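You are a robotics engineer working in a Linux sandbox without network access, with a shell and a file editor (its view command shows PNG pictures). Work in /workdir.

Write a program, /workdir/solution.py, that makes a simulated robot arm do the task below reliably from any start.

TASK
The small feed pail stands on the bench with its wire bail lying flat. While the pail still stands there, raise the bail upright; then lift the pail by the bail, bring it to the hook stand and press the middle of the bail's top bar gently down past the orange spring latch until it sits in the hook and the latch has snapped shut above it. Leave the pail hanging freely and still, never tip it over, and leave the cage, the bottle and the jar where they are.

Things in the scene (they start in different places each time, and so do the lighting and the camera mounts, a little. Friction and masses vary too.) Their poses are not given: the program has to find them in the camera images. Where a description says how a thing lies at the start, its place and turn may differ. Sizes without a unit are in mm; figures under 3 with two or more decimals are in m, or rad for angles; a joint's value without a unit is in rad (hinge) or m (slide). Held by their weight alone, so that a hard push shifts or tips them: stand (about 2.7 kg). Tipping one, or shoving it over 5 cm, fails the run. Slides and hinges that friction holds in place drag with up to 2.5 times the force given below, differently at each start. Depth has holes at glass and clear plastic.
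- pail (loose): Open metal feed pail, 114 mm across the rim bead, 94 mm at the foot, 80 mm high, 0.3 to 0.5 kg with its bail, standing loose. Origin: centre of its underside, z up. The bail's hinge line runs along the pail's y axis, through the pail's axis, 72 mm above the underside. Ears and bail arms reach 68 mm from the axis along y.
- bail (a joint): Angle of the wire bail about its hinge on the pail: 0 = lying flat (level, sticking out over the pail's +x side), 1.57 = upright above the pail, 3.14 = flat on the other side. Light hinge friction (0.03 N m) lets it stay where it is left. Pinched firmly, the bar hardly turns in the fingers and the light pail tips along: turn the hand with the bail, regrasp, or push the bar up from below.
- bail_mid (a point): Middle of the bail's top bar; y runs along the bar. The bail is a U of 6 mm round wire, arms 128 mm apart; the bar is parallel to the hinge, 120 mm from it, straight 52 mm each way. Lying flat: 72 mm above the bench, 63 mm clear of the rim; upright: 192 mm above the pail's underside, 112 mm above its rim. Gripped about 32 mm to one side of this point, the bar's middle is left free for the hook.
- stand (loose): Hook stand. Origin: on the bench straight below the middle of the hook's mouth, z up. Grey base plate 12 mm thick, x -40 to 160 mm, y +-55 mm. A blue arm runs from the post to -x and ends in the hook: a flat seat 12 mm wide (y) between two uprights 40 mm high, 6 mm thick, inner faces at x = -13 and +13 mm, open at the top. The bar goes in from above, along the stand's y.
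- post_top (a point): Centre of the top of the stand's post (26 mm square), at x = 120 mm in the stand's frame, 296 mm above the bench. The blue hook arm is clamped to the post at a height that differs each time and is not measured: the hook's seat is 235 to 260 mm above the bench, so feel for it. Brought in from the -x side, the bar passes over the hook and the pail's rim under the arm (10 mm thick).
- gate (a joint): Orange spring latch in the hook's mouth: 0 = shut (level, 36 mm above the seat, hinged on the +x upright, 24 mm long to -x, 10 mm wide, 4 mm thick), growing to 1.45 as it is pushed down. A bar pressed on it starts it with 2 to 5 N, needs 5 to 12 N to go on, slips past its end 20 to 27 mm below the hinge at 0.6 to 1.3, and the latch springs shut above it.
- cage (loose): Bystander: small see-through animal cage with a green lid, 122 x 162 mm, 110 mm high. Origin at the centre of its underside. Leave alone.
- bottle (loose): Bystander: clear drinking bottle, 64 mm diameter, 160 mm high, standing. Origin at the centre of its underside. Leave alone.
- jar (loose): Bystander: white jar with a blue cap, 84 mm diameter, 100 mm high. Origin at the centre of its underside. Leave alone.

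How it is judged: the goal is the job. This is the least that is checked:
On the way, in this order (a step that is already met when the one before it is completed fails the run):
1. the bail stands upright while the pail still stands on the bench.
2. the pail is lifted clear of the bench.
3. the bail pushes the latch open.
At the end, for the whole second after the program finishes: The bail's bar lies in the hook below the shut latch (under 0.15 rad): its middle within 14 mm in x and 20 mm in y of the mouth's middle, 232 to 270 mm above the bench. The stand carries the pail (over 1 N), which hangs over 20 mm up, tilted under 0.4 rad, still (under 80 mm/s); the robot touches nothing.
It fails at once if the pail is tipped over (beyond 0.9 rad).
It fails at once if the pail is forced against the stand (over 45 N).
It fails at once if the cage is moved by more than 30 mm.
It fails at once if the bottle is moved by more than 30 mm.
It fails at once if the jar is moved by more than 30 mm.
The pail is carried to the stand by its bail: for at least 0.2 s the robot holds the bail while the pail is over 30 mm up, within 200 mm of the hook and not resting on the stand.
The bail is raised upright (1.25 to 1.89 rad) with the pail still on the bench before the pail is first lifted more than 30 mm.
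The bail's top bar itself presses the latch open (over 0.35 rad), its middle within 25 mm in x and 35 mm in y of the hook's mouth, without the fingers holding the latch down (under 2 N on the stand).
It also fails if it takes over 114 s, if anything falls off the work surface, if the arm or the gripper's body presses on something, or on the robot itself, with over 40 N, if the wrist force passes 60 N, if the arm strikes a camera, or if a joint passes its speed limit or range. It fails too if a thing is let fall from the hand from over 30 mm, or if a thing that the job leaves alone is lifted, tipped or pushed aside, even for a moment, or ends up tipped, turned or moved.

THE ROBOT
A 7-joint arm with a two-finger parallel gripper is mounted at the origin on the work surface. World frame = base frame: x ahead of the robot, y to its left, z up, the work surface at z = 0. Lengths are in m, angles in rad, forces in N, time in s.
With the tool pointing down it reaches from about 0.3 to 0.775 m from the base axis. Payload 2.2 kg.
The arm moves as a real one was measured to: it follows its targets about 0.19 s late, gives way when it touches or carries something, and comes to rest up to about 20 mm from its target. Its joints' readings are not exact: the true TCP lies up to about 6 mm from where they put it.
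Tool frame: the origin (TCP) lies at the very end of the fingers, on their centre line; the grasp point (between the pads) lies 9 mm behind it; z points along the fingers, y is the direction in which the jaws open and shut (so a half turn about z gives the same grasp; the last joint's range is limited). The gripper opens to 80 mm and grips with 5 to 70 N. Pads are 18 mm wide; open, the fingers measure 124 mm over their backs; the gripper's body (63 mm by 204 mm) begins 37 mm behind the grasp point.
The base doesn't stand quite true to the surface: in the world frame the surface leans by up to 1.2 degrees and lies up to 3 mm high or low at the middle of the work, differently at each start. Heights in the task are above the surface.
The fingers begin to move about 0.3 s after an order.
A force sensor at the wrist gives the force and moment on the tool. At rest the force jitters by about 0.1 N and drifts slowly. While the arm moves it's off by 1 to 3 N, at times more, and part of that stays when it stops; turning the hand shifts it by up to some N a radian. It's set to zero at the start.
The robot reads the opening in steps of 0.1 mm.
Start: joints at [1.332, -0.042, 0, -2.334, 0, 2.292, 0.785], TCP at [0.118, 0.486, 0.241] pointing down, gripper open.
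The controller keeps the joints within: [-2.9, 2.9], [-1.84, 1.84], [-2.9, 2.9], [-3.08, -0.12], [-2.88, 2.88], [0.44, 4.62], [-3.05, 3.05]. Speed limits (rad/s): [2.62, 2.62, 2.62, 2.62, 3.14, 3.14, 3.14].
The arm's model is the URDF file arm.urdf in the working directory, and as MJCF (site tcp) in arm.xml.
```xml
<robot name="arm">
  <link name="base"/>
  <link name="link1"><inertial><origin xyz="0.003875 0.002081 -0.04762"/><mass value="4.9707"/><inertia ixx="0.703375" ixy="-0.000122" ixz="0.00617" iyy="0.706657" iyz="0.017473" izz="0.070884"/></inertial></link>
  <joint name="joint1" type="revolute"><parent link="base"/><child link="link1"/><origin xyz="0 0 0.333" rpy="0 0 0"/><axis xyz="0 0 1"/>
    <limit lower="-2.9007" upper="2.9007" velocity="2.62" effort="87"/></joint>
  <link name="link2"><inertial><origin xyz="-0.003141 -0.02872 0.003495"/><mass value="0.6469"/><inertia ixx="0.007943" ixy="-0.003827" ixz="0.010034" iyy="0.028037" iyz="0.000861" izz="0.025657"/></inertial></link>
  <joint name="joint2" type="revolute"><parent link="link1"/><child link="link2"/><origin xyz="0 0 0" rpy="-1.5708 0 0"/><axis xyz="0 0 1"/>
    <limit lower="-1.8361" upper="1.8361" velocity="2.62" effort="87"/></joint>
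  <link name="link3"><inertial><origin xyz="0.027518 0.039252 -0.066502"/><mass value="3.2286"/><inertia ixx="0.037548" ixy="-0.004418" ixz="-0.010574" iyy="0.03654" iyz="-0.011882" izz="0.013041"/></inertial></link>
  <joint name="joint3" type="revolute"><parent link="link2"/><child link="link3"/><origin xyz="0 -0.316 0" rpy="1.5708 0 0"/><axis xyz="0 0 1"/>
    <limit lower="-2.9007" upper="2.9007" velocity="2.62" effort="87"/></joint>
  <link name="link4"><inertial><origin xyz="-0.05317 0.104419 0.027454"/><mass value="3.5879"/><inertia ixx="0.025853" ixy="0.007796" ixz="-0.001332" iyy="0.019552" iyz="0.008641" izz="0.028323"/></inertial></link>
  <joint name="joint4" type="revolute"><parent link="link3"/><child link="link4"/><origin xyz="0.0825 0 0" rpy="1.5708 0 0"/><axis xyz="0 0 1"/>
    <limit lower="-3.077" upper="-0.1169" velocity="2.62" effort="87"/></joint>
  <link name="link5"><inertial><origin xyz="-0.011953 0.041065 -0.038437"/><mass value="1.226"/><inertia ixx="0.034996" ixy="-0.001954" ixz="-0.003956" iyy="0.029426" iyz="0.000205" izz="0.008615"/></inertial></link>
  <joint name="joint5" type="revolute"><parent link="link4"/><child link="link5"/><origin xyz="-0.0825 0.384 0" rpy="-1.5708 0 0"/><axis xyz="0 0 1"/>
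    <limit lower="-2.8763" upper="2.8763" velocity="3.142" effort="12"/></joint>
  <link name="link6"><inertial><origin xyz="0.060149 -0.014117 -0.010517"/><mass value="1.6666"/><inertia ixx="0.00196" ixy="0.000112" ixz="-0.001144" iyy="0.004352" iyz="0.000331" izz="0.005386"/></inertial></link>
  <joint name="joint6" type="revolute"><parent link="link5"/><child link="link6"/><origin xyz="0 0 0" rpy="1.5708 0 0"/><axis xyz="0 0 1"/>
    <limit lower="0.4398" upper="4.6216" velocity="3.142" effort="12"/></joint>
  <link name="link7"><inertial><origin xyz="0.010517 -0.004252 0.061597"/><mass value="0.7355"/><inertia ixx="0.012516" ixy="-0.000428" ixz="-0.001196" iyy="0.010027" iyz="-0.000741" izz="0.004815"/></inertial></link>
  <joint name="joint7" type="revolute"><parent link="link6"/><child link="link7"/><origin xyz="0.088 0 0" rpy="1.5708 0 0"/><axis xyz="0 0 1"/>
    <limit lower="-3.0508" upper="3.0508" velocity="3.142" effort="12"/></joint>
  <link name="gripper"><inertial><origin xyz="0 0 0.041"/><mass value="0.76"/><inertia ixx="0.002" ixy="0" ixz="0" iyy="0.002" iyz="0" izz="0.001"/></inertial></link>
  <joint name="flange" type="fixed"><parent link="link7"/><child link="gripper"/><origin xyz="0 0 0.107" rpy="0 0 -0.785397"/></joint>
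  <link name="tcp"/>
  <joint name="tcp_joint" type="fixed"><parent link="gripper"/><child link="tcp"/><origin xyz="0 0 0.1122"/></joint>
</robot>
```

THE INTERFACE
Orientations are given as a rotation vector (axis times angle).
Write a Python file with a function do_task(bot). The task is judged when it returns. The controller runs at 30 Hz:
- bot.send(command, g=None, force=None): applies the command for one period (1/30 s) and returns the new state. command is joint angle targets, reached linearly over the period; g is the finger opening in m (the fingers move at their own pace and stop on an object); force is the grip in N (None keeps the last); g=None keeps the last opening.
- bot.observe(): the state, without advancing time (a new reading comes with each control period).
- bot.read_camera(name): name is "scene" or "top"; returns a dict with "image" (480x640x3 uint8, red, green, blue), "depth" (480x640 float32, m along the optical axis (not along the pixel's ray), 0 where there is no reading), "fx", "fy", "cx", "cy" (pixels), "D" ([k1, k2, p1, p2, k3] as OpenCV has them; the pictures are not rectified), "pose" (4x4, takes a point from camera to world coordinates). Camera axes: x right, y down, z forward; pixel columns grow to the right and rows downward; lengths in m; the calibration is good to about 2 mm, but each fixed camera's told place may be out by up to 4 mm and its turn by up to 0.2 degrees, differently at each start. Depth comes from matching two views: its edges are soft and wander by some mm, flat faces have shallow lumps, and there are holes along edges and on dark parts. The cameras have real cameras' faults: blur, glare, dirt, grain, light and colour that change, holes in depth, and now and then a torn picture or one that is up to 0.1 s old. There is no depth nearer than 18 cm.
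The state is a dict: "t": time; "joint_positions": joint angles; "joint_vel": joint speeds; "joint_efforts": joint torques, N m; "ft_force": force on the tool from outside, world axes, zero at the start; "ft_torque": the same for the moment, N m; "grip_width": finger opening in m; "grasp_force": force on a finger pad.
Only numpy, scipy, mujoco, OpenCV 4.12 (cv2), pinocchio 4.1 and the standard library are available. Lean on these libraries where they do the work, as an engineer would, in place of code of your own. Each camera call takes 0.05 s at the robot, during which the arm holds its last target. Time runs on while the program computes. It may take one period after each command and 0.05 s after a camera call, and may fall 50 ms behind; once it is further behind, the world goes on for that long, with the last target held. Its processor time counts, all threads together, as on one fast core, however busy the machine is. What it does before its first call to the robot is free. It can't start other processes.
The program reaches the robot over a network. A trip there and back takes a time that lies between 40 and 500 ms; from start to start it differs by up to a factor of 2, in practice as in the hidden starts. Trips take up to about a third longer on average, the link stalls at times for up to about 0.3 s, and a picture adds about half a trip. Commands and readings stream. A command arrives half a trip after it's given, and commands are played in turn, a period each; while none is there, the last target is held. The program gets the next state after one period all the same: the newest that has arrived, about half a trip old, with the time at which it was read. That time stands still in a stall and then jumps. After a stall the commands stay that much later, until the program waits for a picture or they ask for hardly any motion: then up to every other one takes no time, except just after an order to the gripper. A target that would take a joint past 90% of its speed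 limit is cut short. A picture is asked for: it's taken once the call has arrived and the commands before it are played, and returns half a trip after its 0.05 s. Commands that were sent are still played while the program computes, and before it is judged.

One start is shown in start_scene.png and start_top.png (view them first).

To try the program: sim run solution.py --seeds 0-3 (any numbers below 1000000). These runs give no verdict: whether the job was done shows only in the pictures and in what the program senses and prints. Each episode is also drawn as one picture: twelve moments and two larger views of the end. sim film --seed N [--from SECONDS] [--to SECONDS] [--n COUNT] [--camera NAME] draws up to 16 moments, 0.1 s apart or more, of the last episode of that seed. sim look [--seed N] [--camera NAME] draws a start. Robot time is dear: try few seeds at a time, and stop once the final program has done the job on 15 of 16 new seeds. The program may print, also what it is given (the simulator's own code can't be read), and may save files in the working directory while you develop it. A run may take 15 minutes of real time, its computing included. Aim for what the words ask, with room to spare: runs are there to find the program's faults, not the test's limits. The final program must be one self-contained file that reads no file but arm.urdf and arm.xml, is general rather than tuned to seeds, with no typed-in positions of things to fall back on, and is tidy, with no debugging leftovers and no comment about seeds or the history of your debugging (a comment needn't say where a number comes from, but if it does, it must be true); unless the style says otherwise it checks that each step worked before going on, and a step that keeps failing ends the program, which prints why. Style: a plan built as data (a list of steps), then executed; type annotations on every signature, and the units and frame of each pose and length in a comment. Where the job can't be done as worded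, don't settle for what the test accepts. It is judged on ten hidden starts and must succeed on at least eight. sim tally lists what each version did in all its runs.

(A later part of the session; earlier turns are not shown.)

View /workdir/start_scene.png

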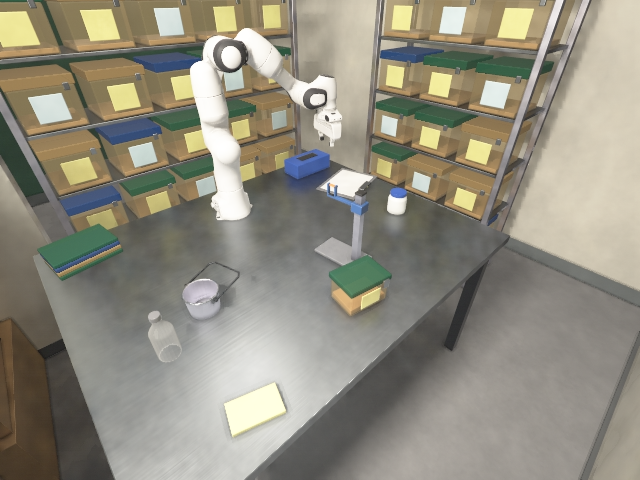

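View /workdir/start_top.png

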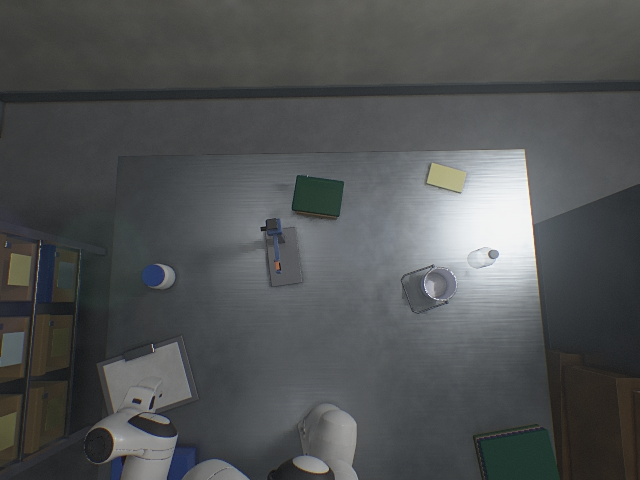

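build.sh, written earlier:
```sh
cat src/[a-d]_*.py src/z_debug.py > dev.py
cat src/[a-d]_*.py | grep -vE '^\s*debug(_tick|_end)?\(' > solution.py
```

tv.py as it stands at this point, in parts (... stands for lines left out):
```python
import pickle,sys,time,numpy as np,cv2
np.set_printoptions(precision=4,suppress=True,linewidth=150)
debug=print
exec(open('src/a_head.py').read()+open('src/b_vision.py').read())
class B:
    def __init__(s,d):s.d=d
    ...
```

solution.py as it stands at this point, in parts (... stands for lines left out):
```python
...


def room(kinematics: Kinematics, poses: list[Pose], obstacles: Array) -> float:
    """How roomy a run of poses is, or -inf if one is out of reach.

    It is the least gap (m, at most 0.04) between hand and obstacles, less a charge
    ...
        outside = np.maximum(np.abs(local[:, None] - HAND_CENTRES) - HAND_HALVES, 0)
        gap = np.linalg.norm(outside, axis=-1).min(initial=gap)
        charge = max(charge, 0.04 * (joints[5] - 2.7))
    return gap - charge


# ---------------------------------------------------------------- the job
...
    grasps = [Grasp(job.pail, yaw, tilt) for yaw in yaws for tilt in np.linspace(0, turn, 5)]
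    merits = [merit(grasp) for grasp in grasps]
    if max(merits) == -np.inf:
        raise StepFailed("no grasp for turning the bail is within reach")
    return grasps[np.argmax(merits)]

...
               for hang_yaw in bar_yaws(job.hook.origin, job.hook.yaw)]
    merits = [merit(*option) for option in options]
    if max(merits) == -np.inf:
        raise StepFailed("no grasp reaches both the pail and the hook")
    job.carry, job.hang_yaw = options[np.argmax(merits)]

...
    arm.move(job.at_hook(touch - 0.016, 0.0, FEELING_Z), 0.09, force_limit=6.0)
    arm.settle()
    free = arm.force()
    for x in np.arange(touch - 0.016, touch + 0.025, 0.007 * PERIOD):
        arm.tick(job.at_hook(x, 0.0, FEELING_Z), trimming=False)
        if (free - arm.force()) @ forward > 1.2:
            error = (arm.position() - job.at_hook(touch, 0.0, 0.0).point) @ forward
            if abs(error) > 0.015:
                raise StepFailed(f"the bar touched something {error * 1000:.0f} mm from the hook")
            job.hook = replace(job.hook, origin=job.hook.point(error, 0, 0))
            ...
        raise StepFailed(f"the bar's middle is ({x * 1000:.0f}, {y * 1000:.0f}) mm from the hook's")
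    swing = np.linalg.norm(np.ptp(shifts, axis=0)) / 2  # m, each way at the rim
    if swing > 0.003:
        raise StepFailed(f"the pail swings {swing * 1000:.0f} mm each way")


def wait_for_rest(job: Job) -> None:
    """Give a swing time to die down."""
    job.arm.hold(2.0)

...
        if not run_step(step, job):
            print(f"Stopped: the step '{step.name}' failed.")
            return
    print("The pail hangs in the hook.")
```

```bash
cd /workdir; python - <<'E'
s=open('src/b_vision.py').read()
s=s.replace("reach=7","reach=9")
open('src/b_vision.py','w').write(s)
s=open('src/d_job.py').read()
s=s.replace("touch + 0.025","touch + 0.03").replace("if abs(error) > 0.015:","if not -0.013 < error < 0.022:")
s=s.replace("    return gap - charge\n","    return gap - charge if gap > 0.003 else -np.inf\n").replace("or -inf if one is out of reach.","or -inf if one is out of reach or would touch an obstacle.")
s=s.replace("no grasp for turning the bail is within reach","no grasp for turning the bail is both in reach and clear").replace("no grasp reaches both the pail and the hook","no grasp is in reach and clear at both the pail and the hook")
s=s.replace('''mm each way")

''','''mm each way")
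    print(f"The latch is shut, the bar's middle is ({x * 1000:.0f}, {y * 1000:.0f}) mm from the hook's "
          f"and the pail swings {swing * 1000:.1f} mm each way.")

''')
s=s.replace('''    print("The pail hangs in the hook.")''','''    print("Done.")''')
open('src/d_job.py','w').write(s)
E
sh build.sh; awk 'length>120' solution.py; sed -n '/choosing grasps/,$p' solution.py
```

```bash
cd /workdir; sed -n '1,/choosing grasps/p' solution.py
```

```text
        self.pose = Pose(point, *Rotation.from_matrix(rotation @ FINGERS_DOWN).as_euler("ZXY"))  # where the hand should be
# ---------------------------------------------------------------- choosing grasps

TRAVEL_HEIGHT = 0.38  # m, world z at which the hand clears the stand and a carried pail the bottle
TRAVEL_RADIUS = 0.58  # m from the base axis: the farthest the hand goes while travelling
STAND_OFF = 0.055  # m, along the fingers: from where a grasp is entered
JAW_GAP = 0.04  # m, opening around the bar
LONGEST_STROKE = 0.85  # rad, how far hand and bail turn in one grasp
CARRY_OFFSET = 0.032  # m, bar's middle to the carrying grasp
CARRY_LEAN = 0.3  # rad, hand leaning away from the bar's middle so that its body clears the hook
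# Boxes around the fingers, the gripper's body and the wrist: centres and half sizes (m, tool frame).
HAND_CENTRES = np.array([[0, 0, -0.023], [0, 0, -0.082], [0, 0, -0.22]])
HAND_HALVES = np.array([[0.012, 0.042, 0.023], [0.032, 0.102, 0.036], [0.065, 0.065, 0.11]])


@dataclass(frozen=True)
class Grasp:
    """A hold on the bar in which the hand keeps its angle to the bail."""

    pail: Pail  # as it is when the jaws close
    yaw: float  # rad, world: see Pose
    tilt: float = 0.0  # rad, wrist towards the pail's +x when the jaws close
    side: int = 0  # 0: at the bar's middle; +1 or -1: off-centre, towards the tool's +x or -x

    def pose(self, turn: float = 0.0) -> Pose:
        """The hand's pose when it has turned the bail up by an angle (rad)."""
        bar = replace(self.pail, bail=self.pail.bail + turn).bar()
        sense = np.sign(np.sin(self.yaw - self.pail.yaw))
        return Pose(bar + self.side * CARRY_OFFSET * heading(self.yaw), self.yaw,
                    sense * (self.tilt - turn), self.side * CARRY_LEAN)

    def at_hook(self, hook: Hook, yaw: float, x: float, y: float, z: float) -> Pose:
        """The hand's pose, at a world yaw (rad), with the bar's middle at a point (m, hook frame)."""
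        return Pose(hook.point(x, y, z) + self.side * CARRY_OFFSET * heading(yaw), yaw, 0.0,
                    self.side * CARRY_LEAN)


def bearing(point: Array) -> float:
    """World heading (rad) from the robot's base to a world point (m)."""
    return np.arctan2(point[1], point[0])


def bar_yaws(point: Array, facing: float) -> list[float]:
    """Hand yaws (rad) across a world heading (rad) that joint 7 allows at a world point (m)."""
    middle = bearing(point) + np.pi / 4
    turns = (wrap(facing + across - middle) for across in (np.pi / 2, -np.pi / 2))
    return [middle + turn for turn in turns if abs(turn) < 2.7]


def overhead(pose: Pose) -> Pose:
    """The upright pose at travel height from which the hand comes down to a pose."""
    radius = min(np.hypot(*pose.point[:2]), TRAVEL_RADIUS)
    return Pose(radius * heading(bearing(pose.point)) + TRAVEL_HEIGHT * UP, pose.yaw)


def room(kinematics: Kinematics, poses: list[Pose], obstacles: Array) -> float:
    """How roomy a run of poses is, or -inf if one is out of reach or would touch an obstacle.

    It is the least gap (m, at most 0.04) between hand and obstacles, less a charge
    for nearing the singularity where the fingers line up with the forearm.
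    """
    gap, charge = 0.04, 0.0
    start = bearing(poses[0].point)
    joints = np.array([start, 0.3, 0.0, -1.9, 0.0, 2.2, start - poses[0].yaw + np.pi / 4])
    for pose in poses:
        joints = kinematics.inverse(pose, joints)
        if joints is None:
            return -np.inf
        near_limit = min(np.min(joints - JOINT_LIMITS[0]), np.min(JOINT_LIMITS[1] - joints)) < 0.1
        elbow_straight = joints[3] > -0.75
        if near_limit or elbow_straight:
            return -np.inf
        local = (obstacles - pose.point) @ pose.rotation() - GRIP_DEPTH * UP
        outside = np.maximum(np.abs(local[:, None] - HAND_CENTRES) - HAND_HALVES, 0)
        gap = np.linalg.norm(outside, axis=-1).min(initial=gap)
        charge = max(charge, 0.04 * (joints[5] - 2.7))
    return gap - charge if gap > 0.003 else -np.inf


# ---------------------------------------------------------------- the job

FEELING_Z = -0.022  # m, hook frame: the bar level with the middle of the uprights
PASSING_Z = 0.022  # m, hook frame: the bar over the uprights, the rim under the blue arm
PRESSING_X = -0.003  # m, hook frame: a little towards the latch's free end
LAST_RETRY = 100.0  # s after which no step is tried again


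@dataclass
class Job:
    """The robot and what is known so far; the steps fill in the rest in turn."""

    arm: Arm
    bench: Bench = field(init=False)
    pail: Pail = field(init=False)
    hook: Hook = field(init=False)  # as the arm is to aim at it
    seen_hook: Hook = field(init=False)  # as the cameras saw it
    latch_orange: float = field(init=False)  # grey levels: how orange the shut latch's tip looked
    obstacles: Array = field(init=False)  # m, world
    carry: Grasp = field(init=False)
    unloaded: Array = field(init=False)  # N, world: the wrist's reading just before the carrying grasp
    hang_yaw: float = field(init=False)  # rad, world: the hand's yaw at the hook

    def at_hook(self, x: float, y: float, z: float) -> Pose:
        """The hand's pose with the carried bar's middle at a point (m, hook frame)."""
        return self.carry.at_hook(self.hook, self.hang_yaw, x, y, z)

    def frames(self, camera: str, count: int = 3) -> list[dict[str, Any]]:
        """Fresh frames from a camera."""
        return [self.arm.bot.read_camera(camera) for _ in range(count)]

    def views(self) -> list[View]:
        """Fresh pictures from the top and the scene camera."""
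        return [View(self.frames("top")), View(self.frames("scene"))]


def survey(job: Job) -> None:
    """Find the bench, the pail, the hook and what is in the way."""
    top, side = job.views()
    plane = fit_plane(top)
    heights = height_map(top, plane)
    job.bench = Bench((plane[:2] + fit_plane(side)[:2]) / 2)
    job.pail = find_pail([top, side], job.bench, find_rim(top, heights, job.bench),
                         np.arange(-np.pi, np.pi, 0.07), np.arange(-0.04, 0.3, 0.04))
    job.hook = job.seen_hook = find_hook(top, side, heights, job.bench)
    job.latch_orange = latch_tip_colour(top, job.hook)
    job.obstacles = find_obstacles(top, heights, job.bench, job.pail)


def come_down_to(arm: Arm, pose: Pose) -> None:
    """Travel over everything and put the open jaws around the bar at a pose."""
    arm.opening = JAW_GAP
    if arm.pose.point[2] < TRAVEL_HEIGHT - 0.01:
        arm.move(overhead(arm.pose), 0.25)
    arm.move(overhead(pose), 0.3)
    arm.move(pose.backed_off(STAND_OFF), 0.2)
    arm.move(pose, 0.06, force_limit=8.0)


def let_go(arm: Arm) -> None:
    """Open the jaws and draw them clear of the bar."""
    arm.effort = np.zeros(3)
    if arm.set_jaws(JAW_GAP, arm.grip_force) < JAW_GAP / 2:
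        raise StepFailed("the jaws did not open")
    arm.move(arm.pose.backed_off(STAND_OFF), 0.08)


def stand_aside(arm: Arm, point: Array) -> None:
    """Take the arm out of the cameras' view of a world point (m)."""
    aside = bearing(point) + np.copysign(0.8, point[1])
    arm.move(overhead(arm.pose), 0.22)
    yaw = arm.pose.yaw + aside - bearing(arm.pose.point)
    arm.move(Pose(0.42 * heading(aside) + TRAVEL_HEIGHT * UP, yaw), 0.35)
    arm.hold(0.3)


def expect_bar(gap: float) -> None:
    """Fail unless the jaws' gap (m) is that of the wire."""
    if not WIRE_RADIUS < gap < 3 * WIRE_RADIUS:
        raise StepFailed(f"the jaws do not hold the bar (gap {gap * 1000:.1f} mm)")


def choose_stroke(job: Job, turn: float, yaws: list[float]) -> Grasp:
    """The roomiest grasp for turning the bail by an angle (rad); among equals the least tilted."""
    def merit(grasp: Grasp) -> float:
        entry = grasp.pose().backed_off(STAND_OFF)
        poses = [overhead(entry).towards(entry, 0.6), entry, grasp.pose(), grasp.pose(turn / 2),
                 grasp.pose(turn), grasp.pose(turn).backed_off(STAND_OFF)]
        twist = abs(grasp.yaw - bearing(entry.point) - np.pi / 4)
        return room(job.arm.kinematics, poses, job.obstacles) - 0.02 * abs(grasp.tilt - turn / 2) - 0.001 * twist

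    grasps = [Grasp(job.pail, yaw, tilt) for yaw in yaws for tilt in np.linspace(0, turn, 5)]
    merits = [merit(grasp) for grasp in grasps]
    if max(merits) == -np.inf:
        raise StepFailed("no grasp for turning the bail is both in reach and clear")
    return grasps[np.argmax(merits)]


def turn_bail(arm: Arm, grasp: Grasp, turn: float) -> Pail:
    """Turn the held bail by an angle (rad), yielding up or down so that the pail only rests on the bench."""
    free, rise = arm.force(), 0.0  # N world; m by which the hinge is found higher than thought

    def path(share: float) -> Pose:
        nonlocal rise
        pressing = (arm.force() - free)[2]  # N, down on the pail
        excess = pressing - np.clip(pressing, -1.2, 1.0)
        rise = np.clip(rise + 0.002 * excess * PERIOD, -0.008, 0.008)
        return grasp.pose(share * turn).shifted(rise * UP)

    arm.follow(path, 0.8 + 2.6 * abs(turn), force_limit=12.0)
    arm.follow(lambda _: path(1.0), 0.5, force_limit=12.0)
    expect_bar(arm.state["grip_width"])
    return Pail(grasp.pail.hinge + rise * UP, grasp.pail.yaw, grasp.pail.bail + turn)


def raise_bail(job: Job) -> None:
    """Turn the bail upright in strokes, the hand turning with it and regrasping in between."""
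    arm = job.arm
    strokes = int(np.ceil(abs(UPRIGHT - job.pail.bail) / LONGEST_STROKE))
    turn = (UPRIGHT - job.pail.bail) / strokes
    for stroke in range(strokes):
        grasp = choose_stroke(job, turn, [arm.pose.yaw] if stroke else bar_yaws(job.pail.bar(), job.pail.yaw))
        if stroke:
            arm.set_jaws(JAW_GAP, arm.grip_force)
            arm.move(grasp.pose(), 0.14, force_limit=8.0)
        else:
            come_down_to(arm, grasp.pose())
        arm.settle()
        expect_bar(arm.set_jaws(0.0, 20.0))
        job.pail = turn_bail(arm, grasp, turn)
    look_at_pail(job)
    if abs(job.pail.bail - UPRIGHT) > 0.2:
        raise StepFailed(f"the bail stands at {job.pail.bail:.2f} rad")


def look_at_pail(job: Job) -> None:
    """Let go of the bail, stand aside and measure the pail and its bail again."""
    if job.arm.pose.point[2] < TRAVEL_HEIGHT - 0.01:
        let_go(job.arm)
    stand_aside(job.arm, job.pail.hinge)
    job.pail = find_pail(job.views(), job.bench, job.pail.hinge[:2],
                         job.pail.yaw + np.arange(-0.3, 0.31, 0.05), np.arange(0, np.pi, 0.06))


def choose_carry(job: Job) -> None:
    """Choose the end of the bar to hold and the hand's yaws at the pail and at the hook."""
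    def merit(grasp: Grasp, yaw: float) -> float:
        pick, upright = grasp.pose(), grasp.pose(grasp.tilt)
        lifted = upright.shifted((TRAVEL_HEIGHT - upright.point[2]) * UP)
        hanging = [grasp.at_hook(job.hook, yaw, x, 0, z) for x, z in ((-0.13, 0.08), (0, 0.03), (0, -0.04))]
        gaps = (room(job.arm.kinematics, [pick.backed_off(STAND_OFF), pick, lifted], job.obstacles),
                room(job.arm.kinematics, hanging, np.zeros((0, 3))))
        return min(gaps) - 0.002 * (abs(yaw - grasp.yaw) + abs(grasp.yaw - job.arm.pose.yaw))

    options = [(Grasp(job.pail, pick_yaw, UPRIGHT - job.pail.bail, side), hang_yaw) for side in (1, -1)
               for pick_yaw in bar_yaws(job.pail.hinge, job.pail.yaw)
               for hang_yaw in bar_yaws(job.hook.origin, job.hook.yaw)]
    merits = [merit(*option) for option in options]
    if max(merits) == -np.inf:
        raise StepFailed("no grasp is in reach and clear at both the pail and the hook")
    job.carry, job.hang_yaw = options[np.argmax(merits)]


def grasp_bar(job: Job) -> None:
    """Grip the bar to one side of its middle and turn the bail the last bit to plumb."""
    choose_carry(job)
    come_down_to(job.arm, job.carry.pose())
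    job.arm.settle()
    job.unloaded = job.arm.force()
    expect_bar(job.arm.set_jaws(0.0, 60.0))
    job.pail = turn_bail(job.arm, job.carry, job.carry.tilt)


def lift_pail(job: Job) -> None:
    """Lift the pail straight up and weigh it."""
    arm = job.arm
    arm.effort = PAIL_WEIGHT * UP
    arm.move(arm.pose.shifted((TRAVEL_HEIGHT - arm.pose.point[2]) * UP), 0.1)
    arm.hold(0.5)
    expect_bar(arm.state["grip_width"])
    weight = (job.unloaded - arm.force())[2]  # N
    if weight < 1.2:
        raise StepFailed(f"the hand carries only {weight:.1f} N")


def carry_to_hook(job: Job) -> None:
    """Carry the pail round to the open side of the stand."""
    side = np.sign((job.pail.hinge - job.hook.origin) @ heading(job.hook.yaw + np.pi / 2))
    height = TRAVEL_HEIGHT - job.hook.origin[2]
    job.arm.move(job.at_hook(-0.13, 0.15 * side, height), 0.2)
    job.arm.move(job.at_hook(-0.13, 0.0, 0.03), 0.16)
    expect_bar(job.arm.state["grip_width"])


def back_away(job: Job) -> None:
    """Take the bar back from the hook's near upright."""
    job.arm.move(job.at_hook(-0.05, 0.0, FEELING_Z), 0.05)


def feel_for_hook(job: Job) -> None:
    """Touch the outside of the hook's near upright with the bar, to learn the mouth's x to a mm."""
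    arm, forward = job.arm, heading(job.hook.yaw)
    touch = -UPRIGHT_OUTSIDE - WIRE_RADIUS  # m, hook frame x of the bar at the touch
    arm.move(job.at_hook(touch - 0.016, 0.0, FEELING_Z), 0.09, force_limit=6.0)
    arm.settle()
    free = arm.force()
    for x in np.arange(touch - 0.016, touch + 0.03, 0.007 * PERIOD):
        arm.tick(job.at_hook(x, 0.0, FEELING_Z), trimming=False)
        if (free - arm.force()) @ forward > 1.2:
            error = (arm.position() - job.at_hook(touch, 0.0, 0.0).point) @ forward
            if not -0.013 < error < 0.022:
                raise StepFailed(f"the bar touched something {error * 1000:.0f} mm from the hook")
            job.hook = replace(job.hook, origin=job.hook.point(error, 0, 0))
            arm.move(job.at_hook(touch - 0.008, 0.0, FEELING_Z), 0.1)
            arm.move(job.at_hook(touch - 0.008, 0.0, PASSING_Z), 0.06, force_limit=6.0)
            return
    raise StepFailed("the bar did not touch the hook's upright")


def press_into_hook(job: Job) -> None:
    """Lower the bar on the latch and push, slowly harder, until it has gone down to the seat."""
    arm = job.arm
    arm.move(job.at_hook(PRESSING_X, 0.0, PASSING_Z), 0.05, force_limit=6.0)
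    arm.settle(0.001)
    free = arm.force()
    lead = 0.008  # m: the pose runs no farther below the hand; beyond that the push grows instead
    latch_z = None  # m, world z of the hand when the bar met the latch
    hardest = 0.0  # N, greatest push so far
    recent = deque(maxlen=10)  # m, world z of the hand
    problem = "the bar did not reach the seat in time"
    for _ in range(round(12 / PERIOD)):
        z, push = arm.position()[2], (arm.force() - free)[2]
        recent.append(z)
        hardest = max(hardest, push)
        if hardest < 2.5 and push < 0.6:
            latch_z = None  # a first touch that does not last was noise
        elif latch_z is None and push > 1.2:
            latch_z = z
        travel = 0.0 if latch_z is None else latch_z - z
        stopped = np.ptp(recent) < 0.001
        deep = travel > LATCH_TO_SEAT - 0.005 and z < job.at_hook(0.0, 0.0, -LATCH_TO_SEAT / 2).point[2]
        if stopped and deep and push > 3.0:
            ease_off(arm, 0.0)
            return
        if stopped and push > 18.0:
            problem = f"the bar stuck {travel * 1000:.0f} mm below its first touch"
            break
        if z < job.at_hook(0.0, 0.0, -LATCH_TO_SEAT - 0.02).point[2]:
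            problem = "the bar passed the height of the seat"
            break
        if z - arm.pose.point[2] > lead:
            arm.effort = arm.effort - 4.0 * PERIOD * UP
            arm.tick(arm.pose, trimming=False)
        else:
            arm.tick(arm.pose.shifted(-0.012 * PERIOD * UP), trimming=False)
    ease_off(arm, PAIL_WEIGHT)
    raise StepFailed(problem)


def ease_off(arm: Arm, load: float) -> None:
    """Stop pushing and rest where the hand is, bearing a load (N)."""
    start, effort = arm.pose, arm.effort
    here = replace(start, point=arm.position())
    for share in np.linspace(0, 1, 15):
        arm.effort = effort + share * (load * UP - effort)
        arm.tick(start.towards(here, share), trimming=False)


def feel_again(job: Job) -> None:
    """Raise the bar from where it stuck, take it back out and feel for the hook anew."""
    job.arm.move(job.at_hook(PRESSING_X, 0.0, PASSING_Z), 0.04, force_limit=12.0)
    job.arm.move(job.at_hook(-0.05, 0.0, PASSING_Z), 0.06, force_limit=6.0)
    back_away(job)
    feel_for_hook(job)


def release_pail(job: Job) -> None:
    """Loosen the grip slowly, so that the pail settles without swinging; let go and withdraw."""
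    arm = job.arm
    arm.grip_force = 5.0
    for opening in np.linspace(arm.state["grip_width"], 2 * WIRE_RADIUS + 0.001, 60):
        arm.opening = opening
        arm.tick(arm.pose, trimming=False)
    let_go(arm)
    stand_aside(arm, job.hook.origin)


def check_hanging(job: Job) -> None:
    """See that the latch is shut, the bar lies under it and the pail is nearly still."""
    hook, frames = job.seen_hook, job.frames("top", 5)
    top, side = View(frames), View(job.frames("scene"))
    if latch_tip_colour(top, hook) < 0.5 * job.latch_orange:
        raise StepFailed("the latch does not look shut")
    hinge = hook.point(0, 0, WIRE_RADIUS - LATCH_TO_SEAT - BAIL_RADIUS)
    pail = find_pail([top, side], job.bench, hinge[:2], hook.yaw + np.arange(-0.2, 0.21, 0.05),
                     UPRIGHT + np.arange(-0.15, 0.16, 0.05), hinge[2] - job.bench.point(hinge[:2], 0.0)[2])
    x, y = (heading(hook.yaw + turn) @ (pail.bar() - hook.origin) for turn in (0, np.pi / 2))  # m, hook frame
    shifts = rim_shifts([View([frame]) for frame in frames], pail.hinge + (RIM_HEIGHT - HINGE_HEIGHT) * UP)
    if abs(x) > 0.013 or abs(y) > 0.018:
        raise StepFailed(f"the bar's middle is ({x * 1000:.0f}, {y * 1000:.0f}) mm from the hook's")
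    swing = np.linalg.norm(np.ptp(shifts, axis=0)) / 2  # m, each way at the rim
    if swing > 0.003:
        raise StepFailed(f"the pail swings {swing * 1000:.0f} mm each way")
    print(f"The latch is shut, the bar's middle is ({x * 1000:.0f}, {y * 1000:.0f}) mm from the hook's "
          f"and the pail swings {swing * 1000:.1f} mm each way.")


def wait_for_rest(job: Job) -> None:
    """Give a swing time to die down."""
    job.arm.hold(2.0)


@dataclass(frozen=True)
class Step:
    """One step of the plan. The action raises StepFailed unless it senses that it worked."""

    name: str
    action: Callable[[Job], None]
    tries: int = 1
    recover: Callable[[Job], None] | None = None  # run before another try


PLAN = [
    Step("find the pail and the hook", survey, 3),
    Step("raise the bail", raise_bail, 3, look_at_pail),
    Step("grasp the bar", grasp_bar, 2, look_at_pail),
    Step("lift the pail", lift_pail),
    Step("carry the pail to the stand", carry_to_hook),
    Step("feel for the hook", feel_for_hook, 2, back_away),
    Step("press the bar past the latch", press_into_hook, 2, feel_again),
    Step("release the pail", release_pail),
    Step("check that the pail hangs", check_hanging, 4, wait_for_rest),
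]


def run_step(step: Step, job: Job) -> bool:
    """Try a step until it works or its tries are used up; say why a try failed."""
    for attempt in range(step.tries):
        try:
            if attempt and step.recover:
                step.recover(job)
            step.action(job)
            return True
        except StepFailed as failure:
            print(f"{step.name}, try {attempt + 1} of {step.tries}: {failure}")
        if job.arm.bot.observe()["t"] > LAST_RETRY:
            print("No time is left for another try.")
            break
    return False


def do_task(bot: Any) -> None:
    """Execute the plan, stopping at a step that keeps failing."""
    job = Job(Arm(bot, Kinematics()))
    for step in PLAN:
        if not run_step(step, job):
            print(f"Stopped: the step '{step.name}' failed.")
            return
    print("Done.")
```

```text
"""Raise a feed pail's bail, carry the pail by it and hang it in a latched hook.

Units are m, rad, N and s. Points and directions are in the world frame (the
robot's base frame) unless a comment names another frame:
  pail frame:  origin under the pail's centre, x to the side the bail lay on, y along the hinge
  hook frame:  origin at the middle of the shut latch's top, x towards the post, z up
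  tool frame:  origin at the fingertips, y the way the jaws move, z along the fingers
The job is the list PLAN at the end of the file; do_task executes it.
"""
from __future__ import annotations

import itertools
from collections import deque
from dataclasses import dataclass, field, replace
from typing import Any, Callable

import cv2
import mujoco
import numpy as np
from scipy import ndimage, optimize
from scipy.spatial.transform import Rotation

Array = np.ndarray
UP = np.array([0.0, 0.0, 1.0])
UPRIGHT = np.pi / 2  # rad, bail angle

# The things; lengths in m.
HINGE_HEIGHT = 0.072  # bail's hinge above the bench
BAIL_RADIUS = 0.120  # hinge to top bar
BAIL_HALF_WIDTH = 0.064  # bar's middle to a bail arm
BAR_HALF_LENGTH = 0.052  # straight part of the bar, each way
WIRE_RADIUS = 0.003
RIM_RADIUS = 0.055  # middle of the rim bead
RIM_HEIGHT = 0.078  # middle of the rim bead above the bench
PAIL_WEIGHT = 3.9  # N, middle of its range
LATCH_HEIGHTS = (0.273, 0.298)  # lowest and highest top of the shut latch above the bench
LATCH_TO_SEAT = 0.038  # top of the shut latch down to the seat
UPRIGHT_OUTSIDE = 0.019  # mouth's middle to the outer face of the hook's near upright
WORK_AREA = np.array([[0.28, -0.65], [0.95, 0.65]])  # world x, y: corners of the area searched
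WORK_MIDDLE = np.array([0.5, 0.0])  # world x, y where the bench is taken to be at z = 0


class StepFailed(Exception):
    """A step did not have its effect; the message says what was sensed."""


def heading(yaw: float) -> Array:
    """Level unit vector at yaw (rad) from the world's x axis."""
    return np.array([np.cos(yaw), np.sin(yaw), 0.0])


def wrap(angle: float) -> float:
    """The same direction as angle (rad), within -pi to pi."""
    return (angle + np.pi) % (2 * np.pi) - np.pi


# ---------------------------------------------------------------- seeing

CLEAR_WIRE = 2.5  # correlation from which the bail counts as seen


class View:
    """One camera's picture, the median of a few so that grain and torn frames drop out."""

    def __init__(self, frames: list[dict[str, Any]]) -> None:
        first, count = frames[0], len(frames)
        self.image = np.sort([f["image"] for f in frames], axis=0)[count // 2].astype(np.float32)
        self.depth = np.sort([f["depth"] for f in frames], axis=0)[count // 2]  # m, optical axis
        self.matrix = np.array([[first["fx"], 0, first["cx"]], [0, first["fy"], first["cy"]], [0, 0, 1]])
        self.distortion = np.asarray(first["D"], float)
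        self.rotation = first["pose"][:3, :3]  # camera frame to world
        self.centre = first["pose"][:3, 3]  # m, world

    def project(self, points: Array) -> Array:
        """Pixels (column, row) of world points (m). Of the distortion only the radial part counts."""
        local = (points - self.centre) @ self.rotation
        flat = local[..., :2] / local[..., 2:]
        r2 = np.sum(flat**2, axis=-1, keepdims=True)
        flat = flat * (1 + r2 * (self.distortion[0] + r2 * self.distortion[1]))
        return flat * np.diag(self.matrix)[:2] + self.matrix[:2, 2]

    def rays(self, pixels: Array) -> Array:
        """World directions through pixels (column, row), scaled to 1 m of depth."""
        flat = cv2.undistortPoints(pixels.reshape(-1, 1, 2).astype(float), self.matrix, self.distortion)
        return np.c_[flat[:, 0], np.ones(len(flat))] @ self.rotation.T

    def sample(self, picture: Array, points: Array) -> Array:
        """Values of a one-channel picture where world points (m) appear in it."""
        pixels = self.project(points)
        return ndimage.map_coordinates(picture, [pixels[..., 1], pixels[..., 0]], order=1)

    def cloud(self, mask: Array) -> Array:
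        """World points (m) of the masked pixels that have a depth."""
        rows, columns = np.nonzero(mask & (self.depth > 0))
        return self.centre + self.rays(np.c_[columns, rows]) * self.depth[rows, columns, None]

    def wire_map(self) -> Array:
        """How much each pixel looks like a thin dark wire: about 0 for not at all, at most 1."""
        brightness = np.log(self.image.mean(axis=2) + 8)
        ridge = cv2.morphologyEx(brightness, cv2.MORPH_BLACKHAT, np.ones((5, 5), np.uint8))
        return np.tanh((ridge - np.median(ridge)) / 0.7)

    def orange_map(self) -> Array:
        """Grey levels by which each pixel is redder than green and blue."""
        return self.image[..., 0] - self.image[..., 1:].max(axis=2)


@dataclass(frozen=True)
class Bench:
    """The work surface, a plane through WORK_MIDDLE at z = 0."""

    slope: Array  # dz/dx and dz/dy, world

    def point(self, xy: Array, height: float) -> Array:
        """World points (m) at world x, y (m) and a height (m) above the bench."""
        return np.concatenate([xy, ((xy - WORK_MIDDLE) @ self.slope + height)[..., None]], axis=-1)


@dataclass(frozen=True)
class Pail:
    """The pail, upright, and its bail."""

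    hinge: Array  # m, world: middle of the bail's hinge line
    yaw: float  # rad, world heading of the pail's x axis
    bail: float  # rad, bail angle

    def radial(self) -> Array:
        """World unit vector from the hinge to the bar."""
        return np.cos(self.bail) * heading(self.yaw) + np.sin(self.bail) * UP

    def bar(self) -> Array:
        """Middle of the top bar (m, world)."""
        return self.hinge + BAIL_RADIUS * self.radial()

    def wire(self) -> Array:
        """The bail's corners (m, world), in order from one ear to the other."""
        shoulder = BAIL_RADIUS - (BAIL_HALF_WIDTH - BAR_HALF_LENGTH)
        out = [0, shoulder, BAIL_RADIUS, BAIL_RADIUS, shoulder, 0]
        across = np.array([BAIL_HALF_WIDTH, BAIL_HALF_WIDTH, BAR_HALF_LENGTH])
        return (self.hinge + np.outer(out, self.radial())
                + np.outer(np.r_[across, -across[::-1]], heading(self.yaw + np.pi / 2)))


@dataclass(frozen=True)
class Hook:
    """The hook frame."""

    origin: Array  # m, world
    yaw: float  # rad, world heading from the hook to the post

    def point(self, x: float, y: float, z: float) -> Array:
        """World point (m) of a point in the hook frame (m)."""
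        return self.origin + x * heading(self.yaw) + y * heading(self.yaw + np.pi / 2) + z * UP


def grid(low: Array, high: Array, step: float) -> Array:
    """Rows by columns of x, y (m) between two corners."""
    axes = [np.arange(a, b + step / 2, step) for a, b in zip(low, high)]
    return np.stack(np.meshgrid(*axes, indexing="ij"), axis=-1)


def in_work_area(points: Array) -> Array:
    """Which world points (m) lie over the area searched."""
    return np.all((points[:, :2] > WORK_AREA[0]) & (points[:, :2] < WORK_AREA[1]), axis=1)


def fit_plane(view: View) -> Array:
    """The bench as this camera's depth has it: dz/dx, dz/dy and z (m) at WORK_MIDDLE."""
    sparse = np.zeros(view.depth.shape, bool)
    sparse[::4, ::4] = True
    points = view.cloud(sparse)
    points = points[in_work_area(points) & (np.abs(points[:, 2]) < 0.04)]
    terms = np.c_[points[:, :2] - WORK_MIDDLE, np.ones(len(points))]
    return optimize.least_squares(lambda plane: terms @ plane - points[:, 2], np.zeros(3),
                                  loss="cauchy", f_scale=0.003).x


def height_map(view: View, plane: Array) -> Array:
    """Height (m) of each pixel above the camera's own bench plane; -1 where there is no depth."""
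    points = view.cloud(view.depth > 0)
    heights = np.full(view.depth.shape, -1.0)
    heights[view.depth > 0] = points[:, 2] - (points[:, :2] - WORK_MIDDLE) @ plane[:2] - plane[2]
    return heights


def find_rim(top: View, heights: Array, bench: Bench) -> Array:
    """World x, y (m) of the pail, roughly: a ring of its size and height, low in the middle."""
    step = 0.004  # m
    places = grid(*WORK_AREA, step)
    seen = top.sample(ndimage.maximum_filter(heights, 3), bench.point(places, RIM_HEIGHT))
    radius = np.linalg.norm(grid(np.full(2, -0.06), np.full(2, 0.06), step), axis=-1)
    ring, middle = np.abs(radius - RIM_RADIUS + step) < step, radius < 0.02
    score = cv2.filter2D(np.interp(seen, [0.01, 0.04, 0.085, 0.1], [0, 1, 1, -1]), -1, ring / ring.sum())
    score -= cv2.filter2D(((seen > 0.07) | (seen < -0.02)).astype(float), -1, middle / middle.sum())
    score = cv2.GaussianBlur(score, (0, 0), 1)
    if score.max() < 0.45:
        raise StepFailed("no pail in the top camera's depth")
    return places[np.unravel_index(score.argmax(), score.shape)]


def match_wire(view: View, wires: Array, pail: Pail, reach: int = 0) -> tuple[float, Array]:
    """Correlate a drawing of the bail with a wire map, shifting it by up to reach (pixels).

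    Returns the best correlation and the pail's world x, y (m) there.
    """
    corners = view.project(pail.wire())
    low, high = np.floor(corners.min(axis=0)).astype(int) - 3, np.ceil(corners.max(axis=0)).astype(int) + 3
    if np.any(low < reach) or np.any(high + reach >= wires.shape[::-1]):
        return 0.0, pail.hinge[:2]
    pixels = np.arange(low[0], high[0] + 1) + 1j * np.arange(low[1], high[1] + 1)[:, None]
    ends = (corners @ [1, 1j])[:, None, None]
    offsets, spans = pixels - ends[:-1], np.diff(ends, axis=0)
    distance = np.abs(offsets - spans * np.clip((offsets / spans).real, 0, 1)).min(axis=0)
    drawing = np.exp(-0.5 * distance**2).astype(np.float32)
    window = wires[low[1] - reach:high[1] + reach + 1, low[0] - reach:high[0] + reach + 1]
    if not reach:
        return np.vdot(window, drawing) / np.linalg.norm(drawing), pail.hinge[:2]
    _, score, _, place = cv2.minMaxLoc(cv2.matchTemplate(window, drawing / np.linalg.norm(drawing), cv2.TM_CCORR))
    middle = (pail.hinge + pail.bar()) / 2
    ray = view.rays(view.project(middle) + place - reach)[0]
    shift = view.centre + ray * (middle[2] - view.centre[2]) / ray[2] - middle
    return score, (pail.hinge + shift)[:2]


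def find_pail(views: list[View], bench: Bench, near: Array, yaws: Array, bails: Array,
              height: float = HINGE_HEIGHT) -> Pail:
    """Fit the bail to the top and the scene picture, near world x, y (m), from candidate angles (rad).

    The cameras share the angles, but each has a position of its own, as their told
    places disagree by some mm. The height (m) is the hinge's above the bench.
    """
    maps = [view.wire_map() for view in views]

    def match(camera: int, xy: Array, yaw: float, bail: float, reach: int = 0) -> tuple[float, Array]:
        return match_wire(views[camera], maps[camera], Pail(bench.point(xy, height), yaw, bail), reach)

    def candidate(yaw: float, bail: float) -> Array:
        place = match(0, near, yaw, bail, reach=9)[1]
        return np.r_[place, match(1, place, yaw, bail, reach=4)[1], yaw, bail]

    def cost(fit: Array) -> float:
        disagreement = np.linalg.norm(fit[:2] - fit[2:4]) / 0.008
        return 0.1 * disagreement**2 - match(0, fit[:2], *fit[4:])[0] - match(1, fit[2:4], *fit[4:])[0]

    def refine(start: Array) -> Array:
        simplex = start + np.vstack([np.zeros(6), np.diag([0.002] * 4 + [0.03] * 2)])
        options = {"initial_simplex": simplex, "xatol": 0.002, "fatol": 0.005, "maxfev": 250}
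        return optimize.minimize(cost, start, method="Nelder-Mead", options=options).x

    best_yaw, _ = max(itertools.product(yaws, bails[2::4]), key=lambda angles: match(0, near, *angles, reach=9)[0])
    starts = sorted((candidate(best_yaw, bail) for bail in bails), key=cost)
    fit = min(map(refine, starts[:3]), key=cost)
    top_match, side_match = match(0, fit[:2], *fit[4:])[0], match(1, fit[2:4], *fit[4:])[0]
    if top_match < CLEAR_WIRE:
        raise StepFailed(f"the bail's wire is not clear in the top picture (match {top_match:.1f})")
    side_weight = 0.3 if side_match > CLEAR_WIRE else 0.0
    return Pail(bench.point(fit[:2] + side_weight * (fit[2:4] - fit[:2]), height), *fit[4:])


def rim_shifts(views: list[View], centre: Array) -> Array:
    """How far (m, world x, y) the pail's rim, round a world point (m), has moved since the first picture."""
    band = centre + np.array([radius * heading(angle) for radius in RIM_RADIUS + np.arange(-0.012, 0.007, 0.002)
                              for angle in np.arange(0, 2 * np.pi, 0.1)])
    shifts = grid(np.full(2, -0.016), np.full(2, 0.016), 0.001).reshape(-1, 2)
    pictures = [cv2.GaussianBlur(np.log(view.image.mean(axis=2) + 8), (0, 0), 0.8) for view in views]
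    first = views[0].sample(pictures[0], band)
    moved = [np.zeros(2)]
    for view, picture in zip(views[1:], pictures[1:]):
        change = view.sample(picture, band + np.c_[shifts, np.zeros(len(shifts))][:, None]) - first
        moved.append(shifts[np.abs(change - change.mean(axis=1, keepdims=True)).mean(axis=1).argmin()])
    return np.array(moved)


def orange_spot(view: View, allowed: Array) -> Array | None:
    """Pixel (column, row) at the middle of the most orange spot within a mask, if there is one."""
    orange = view.orange_map()
    smooth = cv2.GaussianBlur(orange, (0, 0), 0.8) * allowed
    if smooth.max() < 25:
        return None
    peak = np.unravel_index(smooth.argmax(), smooth.shape)
    level = 0.5 * smooth[peak]
    labels = ndimage.label(orange > level)[0]
    if not labels[peak] or np.sum(labels == labels[peak]) > 120:
        return None
    return np.array(ndimage.center_of_mass(np.minimum(orange - level, level), labels, labels[peak]))[::-1]


def find_hook(top: View, side: View, heights: Array, bench: Bench) -> Hook:
    """Triangulate the orange latch and take the yaw from the blue arm behind it."""
    tall = np.zeros(heights.shape, np.uint8)
    tall[heights > 0.2] = in_work_area(top.cloud(heights > 0.2))
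    tall[heights > 0.33] = 0
    pixel = orange_spot(top, cv2.dilate(tall, np.ones((13, 13), np.uint8)))
    if pixel is None:
        raise StepFailed("no orange latch in the top picture")
    ray = top.rays(pixel)[0]

    def on_ray(z: float) -> Array:
        return top.centre + ray * (z - top.centre[2]) / ray[2]

    low, high = (bench.point(on_ray(h)[:2], h)[2] for h in LATCH_HEIGHTS)  # m, world z
    ends = np.round(side.project(np.array([on_ray(low), on_ray(high)]))).astype(int).tolist()
    side_pixel = orange_spot(side, cv2.line(np.zeros_like(tall), ends[0], ends[1], 1, thickness=11))
    latch = on_ray((low + high) / 2)
    if side_pixel is not None:
        side_ray = side.rays(side_pixel)[0]
        depths = np.linalg.lstsq(np.c_[ray, -side_ray], side.centre - top.centre, rcond=None)[0]
        from_top, from_side = top.centre + depths[0] * ray, side.centre + depths[1] * side_ray
        latch = on_ray(np.clip(from_top[2], low, high)) + 0.4 * (from_side - from_top)

    blue = np.maximum(top.image[..., 2] - top.image[..., 0], 0) / (top.image.sum(axis=2) + 30)
    seat = on_ray(latch[2]) - LATCH_TO_SEAT * UP
    along = np.linspace(0.028, 0.088, 16)  # m, hook frame x: the bare stretch of the arm

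    def arm_match(yaw: float, shift: float) -> float:
        line = seat + np.outer(along, heading(yaw))
        left, middle, right = (top.sample(blue, line + (shift + y) * heading(yaw + np.pi / 2)).mean()
                               for y in (-0.012, 0.0, 0.012))
        return middle - (left + right) / 2

    blue = cv2.GaussianBlur(blue, (0, 0), 1.2)
    yaw = max(np.arange(-np.pi, np.pi, 0.05), key=lambda angle: arm_match(angle, 0.0))
    fit = optimize.minimize(lambda f: -arm_match(*f), [yaw, 0.0], method="Nelder-Mead",
                            options={"initial_simplex": [[yaw, 0], [yaw + 0.03, 0], [yaw, 0.001]], "fatol": 1e-6})
    if -fit.fun < 0.02:
        raise StepFailed("no blue arm beside the latch in the top picture")
    return Hook(latch, fit.x[0])


def latch_tip_colour(top: View, hook: Hook) -> float:
    """How orange (grey levels) the strip across the shut latch's free end is; an open latch leaves it bare."""
    tip = np.array([[hook.point(x, y, 0) for x in (-0.008, -0.006, -0.004)] for y in np.arange(-0.008, 0.009, 0.002)])
    return top.sample(top.orange_map(), tip).mean(axis=1).max()


def find_obstacles(top: View, heights: Array, bench: Bench, pail: Pail) -> Array:
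    """World points (m) on all that stands in the work area except the pail."""
    solid = top.cloud(cv2.erode((heights > 0.04).astype(np.uint8), np.ones((3, 3), np.uint8)) > 0)[::3]
    from_pail = np.minimum(*(np.linalg.norm(solid[:, :2] - p[:2], axis=1) for p in (pail.hinge, pail.bar())))
    solid = solid[in_work_area(solid) & ((from_pail > 0.085) | (solid[:, 2] > 0.1))]
    # Clear things are holes in the depth: one stands where both its foot and its side fall in a hole.
    holes = cv2.morphologyEx((top.depth == 0).astype(np.float32), cv2.MORPH_OPEN, np.ones((7, 7), np.uint8))
    places = grid(*WORK_AREA, 0.008).reshape(-1, 2)
    clear = places[np.all([top.sample(holes, bench.point(places, h)) > 0.5 for h in (0.0, 0.1)], axis=0)]
    return np.vstack([solid] + [bench.point(clear, h) for h in (0.04, 0.08, 0.12)])


# ---------------------------------------------------------------- moving

PERIOD = 1 / 30  # s
JOINT_LIMITS = np.array([[-2.9, -1.84, -2.9, -3.08, -2.88, 0.44, -3.05],
                         [2.9, 1.84, 2.9, -0.12, 2.88, 4.62, 3.05]])  # rad
JOINT_SPEED = 1.3  # rad/s above which a path is slowed down
# The arm acts as springs and dampers, at the joints and at the tool, pulling against dry friction.
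# The figures were fitted to logged joint angles and torques.
JOINT_STIFFNESS = np.array([41.0, 37.0, 56.0, 25.0, 36.0, 25.6, 14.5])  # N m/rad
TOOL_STIFFNESS = np.repeat([288.0, 7.0], 3)  # N/m, N m/rad
JOINT_DAMPING = np.array([4.2, 6.2, 5.7, 5.0, 2.9, 1.6, 1.2])  # N m s/rad
TOOL_DAMPING = np.repeat([21.6, 1.0], 3)  # N s/m, N m s/rad
JOINT_FRICTION = np.array([0.75, 0.75, 0.72, 0.9, 0.72, 0.8, 0.44])  # N m
POSTURE_PULL = np.array([0, 0, 2.0, 0, 1.0, 0, 0])  # per rad of motion: how fast a joint is drawn to zero
FINGERS_DOWN = np.diag([1.0, -1.0, -1.0])  # tool frame to world with no yaw and no tilt
GRIP_DEPTH = 0.010  # m, fingertips to where the bar lies between the pads


@dataclass(frozen=True)
class Pose:
    """A pose of the hand; with both tilts zero the fingers point straight down."""

    point: Array  # m, world: the place between the pads where the bar lies
    yaw: float  # rad, world heading of the tool's x axis (along the bar); not wrapped
    pitch: float = 0.0  # rad, turn about the bar; positive moves the wrist towards the tool's +y
    lean: float = 0.0  # rad, then about the jaws' direction; positive moves the wrist towards the tool's +x

    def rotation(self) -> Array:
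        """Tool frame to world."""
        return Rotation.from_euler("ZXY", [self.yaw, self.pitch, self.lean]).as_matrix() @ FINGERS_DOWN

    def shifted(self, offset: Array) -> Pose:
        """The same pose moved by a world offset (m)."""
        return replace(self, point=self.point + offset)

    def backed_off(self, distance: float) -> Pose:
        """The same pose drawn back along the fingers by a distance (m)."""
        return self.shifted(-distance * self.rotation()[:, 2])

    def towards(self, goal: Pose, share: float) -> Pose:
        """The pose a share (0 to 1) of the way to the goal; long ways bend round the robot's base."""
        def polar(pose: Pose) -> Array:
            x, y, z = pose.point
            return np.array([np.hypot(x, y), np.arctan2(y, x), z, pose.yaw, pose.pitch, pose.lean])

        radius, bearing, z, *angles = polar(self) + share * (polar(goal) - polar(self))
        return Pose(radius * heading(bearing) + z * UP, *angles)


class Kinematics:
    """Forward and inverse kinematics of the place between the pads."""

    def __init__(self) -> None:
        self.model = mujoco.MjModel.from_xml_path("arm.xml")
        self.data = mujoco.MjData(self.model)

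    def forward(self, joints: Array) -> tuple[Array, Array, Array]:
        """World point (m), tool-to-world rotation and 6 x 7 Jacobian at joint angles (rad)."""
        self.data.qpos[:] = joints
        mujoco.mj_kinematics(self.model, self.data)
        mujoco.mj_comPos(self.model, self.data)
        rotation = self.data.site("tcp").xmat.reshape(3, 3).copy()
        point = self.data.site("tcp").xpos - GRIP_DEPTH * rotation[:, 2]
        jacobian = np.zeros((6, 7))
        mujoco.mj_jac(self.model, self.data, jacobian[:3], jacobian[3:], point, self.model.body("gripper").id)
        return point, rotation, jacobian

    def inertia(self, joints: Array) -> Array:
        """Joint-space mass matrix (kg m^2) at joint angles (rad)."""
        self.data.qpos[:] = joints
        mujoco.mj_forward(self.model, self.data)
        matrix = np.zeros((7, 7))
        for row, unit in zip(matrix, np.eye(7)):
            mujoco.mj_mulM(self.model, self.data, row, unit)
        return matrix

    def inverse(self, pose: Pose, joints: Array) -> Array | None:
        """Joint angles (rad) for a pose, starting from joints; None if it is out of reach.

        As the arm moves, its spare freedom lets joints 3 and 5 drift back to zero.
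        """
        goal, joints = pose.rotation(), joints.copy()
        for _ in range(40):
            point, rotation, jacobian = self.forward(joints)
            error = np.r_[pose.point - point, cv2.Rodrigues(goal @ rotation.T)[0].ravel()]
            if np.abs(error).max() < 2e-5:
                return joints
            inverse = jacobian.T @ np.linalg.inv(jacobian @ jacobian.T + 1e-6 * np.eye(6))
            step = inverse @ error
            step /= max(1.0, np.abs(step).max() / 0.3)
            pull = -POSTURE_PULL * joints * np.abs(step).max()
            joints += step + pull - inverse @ jacobian @ pull
        return None


class Arm:
    """Follows hand poses closely by leading the joint targets against friction and load."""

    def __init__(self, bot: Any, kinematics: Kinematics) -> None:
        self.bot, self.kinematics = bot, kinematics
        self.state = bot.observe()
        self.joints = np.array(self.state["joint_positions"])  # rad, where the joints should be
        point, rotation, _ = kinematics.forward(self.joints)
        self.pose = Pose(point, *Rotation.from_matrix(rotation @ FINGERS_DOWN).as_euler("ZXY"))  # where the hand should be
        self.history = deque([self.joints] * 24, maxlen=24)  # the last 0.8 s of self.joints
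        self.forces = deque([np.zeros(3)] * 6, maxlen=6)  # N, world: the last wrist readings
        self.direction = np.zeros(7)  # -1 to 1: which way each joint is helped over its friction
        self.trim = np.zeros(7)  # N m, integral action
        self.effort = np.zeros(3)  # N, world: force the hand is to exert
        self.opening, self.grip_force = 0.08, 20.0  # m, N

    def position(self) -> Array:
        """Where the joint readings put the place between the pads (m, world)."""
        return self.kinematics.forward(self.state["joint_positions"])[0]

    def force(self) -> Array:
        """Force on the hand (N, world), smoothed."""
        return np.mean(self.forces, axis=0)

    def tick(self, pose: Pose, trimming: bool = True) -> None:
        """Command a pose for one period. Without trimming the arm stays soft against contact."""
        joints = self.kinematics.inverse(pose, self.joints)
        if joints is None:
            raise StepFailed(f"the hand cannot reach {np.round(pose.point, 3)}")
        speed = (joints - self.joints) / PERIOD
        self.pose, self.joints = pose, joints
        self.history.append(joints)
        acceleration = (joints - 2 * self.history[-3] + self.history[-5]) / (2 * PERIOD) ** 2
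        jacobian = self.kinematics.forward(joints)[2]
        stiffness = np.diag(JOINT_STIFFNESS) + jacobian.T * TOOL_STIFFNESS @ jacobian
        damping = np.diag(JOINT_DAMPING) + jacobian.T * TOOL_DAMPING @ jacobian

        # The reading answers to a command of unknown age, so it is compared with the nearest old one.
        errors = np.array(self.history)[:-6] - self.state["joint_positions"]
        error = errors[np.argmin(np.sum(errors @ stiffness * errors, axis=1))]
        self.direction = np.clip(self.direction + PERIOD * (1500 * speed + 1500 * error), -1, 1)
        if trimming:
            self.trim += PERIOD * 0.8 * np.clip(stiffness @ error, -0.6, 0.6)
        torque = 0.85 * JOINT_FRICTION * self.direction + 0.8 * damping @ speed + self.trim
        torque += 0.9 * self.kinematics.inertia(joints) @ acceleration + jacobian[:3].T @ self.effort
        command = np.clip(joints + np.linalg.solve(stiffness, torque), *JOINT_LIMITS)
        self.state = self.bot.send(command, self.opening, self.grip_force)
        self.forces.append(self.state["ft_force"])

    def hold(self, duration: float, trimming: bool = True) -> None:
        """Keep the pose for a duration (s)."""
        for _ in range(round(duration / PERIOD)):
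            self.tick(self.pose, trimming)

    def follow(self, path: Callable[[float], Pose], duration: float, force_limit: float = 20.0) -> None:
        """Run smoothly along path(0 to 1) in a duration (s); stop if the force changes by the limit (N)."""
        before, share, pace = self.force(), 0.0, 1.0
        while share < 1.0:
            share = min(1.0, share + pace * PERIOD / duration)
            self.tick(path(0.5 - 0.5 * np.cos(np.pi * share)))
            fastest = np.abs(self.history[-1] - self.history[-2]).max() / PERIOD  # rad/s
            pace = min(1.0, pace * JOINT_SPEED / max(fastest, JOINT_SPEED / 1.1))
            if np.linalg.norm(self.force() - before) > force_limit:
                self.pose = replace(self.pose, point=self.position())
                self.hold(0.5, trimming=False)
                raise StepFailed(f"the hand met something at {np.round(self.position(), 3)}")

    def move(self, goal: Pose, speed: float = 0.2, force_limit: float = 20.0) -> None:
        """Go to a pose at a mean speed (m/s); a radian of turn counts as 0.28 m."""
        start = self.pose
        turn = np.linalg.norm([goal.yaw - start.yaw, goal.pitch - start.pitch, goal.lean - start.lean])
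        way = max(np.linalg.norm(goal.point - start.point), 0.28 * turn)
        self.follow(lambda share: start.towards(goal, share), 0.3 + way / speed, force_limit)

    def settle(self, tolerance: float = 0.0012, longest: float = 2.0) -> None:
        """Wait until the hand is within a tolerance (m) of its pose, for at most the longest time (s)."""
        self.hold(0.4)
        for _ in range(round((longest - 0.4) / PERIOD)):
            if np.linalg.norm(self.position() - self.pose.point) < tolerance:
                return
            self.tick(self.pose)

    def set_jaws(self, opening: float, force: float) -> float:
        """Order an opening (m) with a grip force (N); wait for the jaws to stop and return their gap (m)."""
        self.opening, self.grip_force = opening, force
        start, gaps = self.state["t"], deque([self.state["grip_width"]], maxlen=13)
        while self.state["t"] < start + 3.0:
            self.tick(self.pose, trimming=False)
            gaps.append(self.state["grip_width"])
            arrived = abs(gaps[-1] - opening) < 0.002
            if arrived or (self.state["t"] > start + 1.0 and np.ptp(gaps) < 0.0003):
                break
        return gaps[-1]


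# ---------------------------------------------------------------- choosing grasps
```

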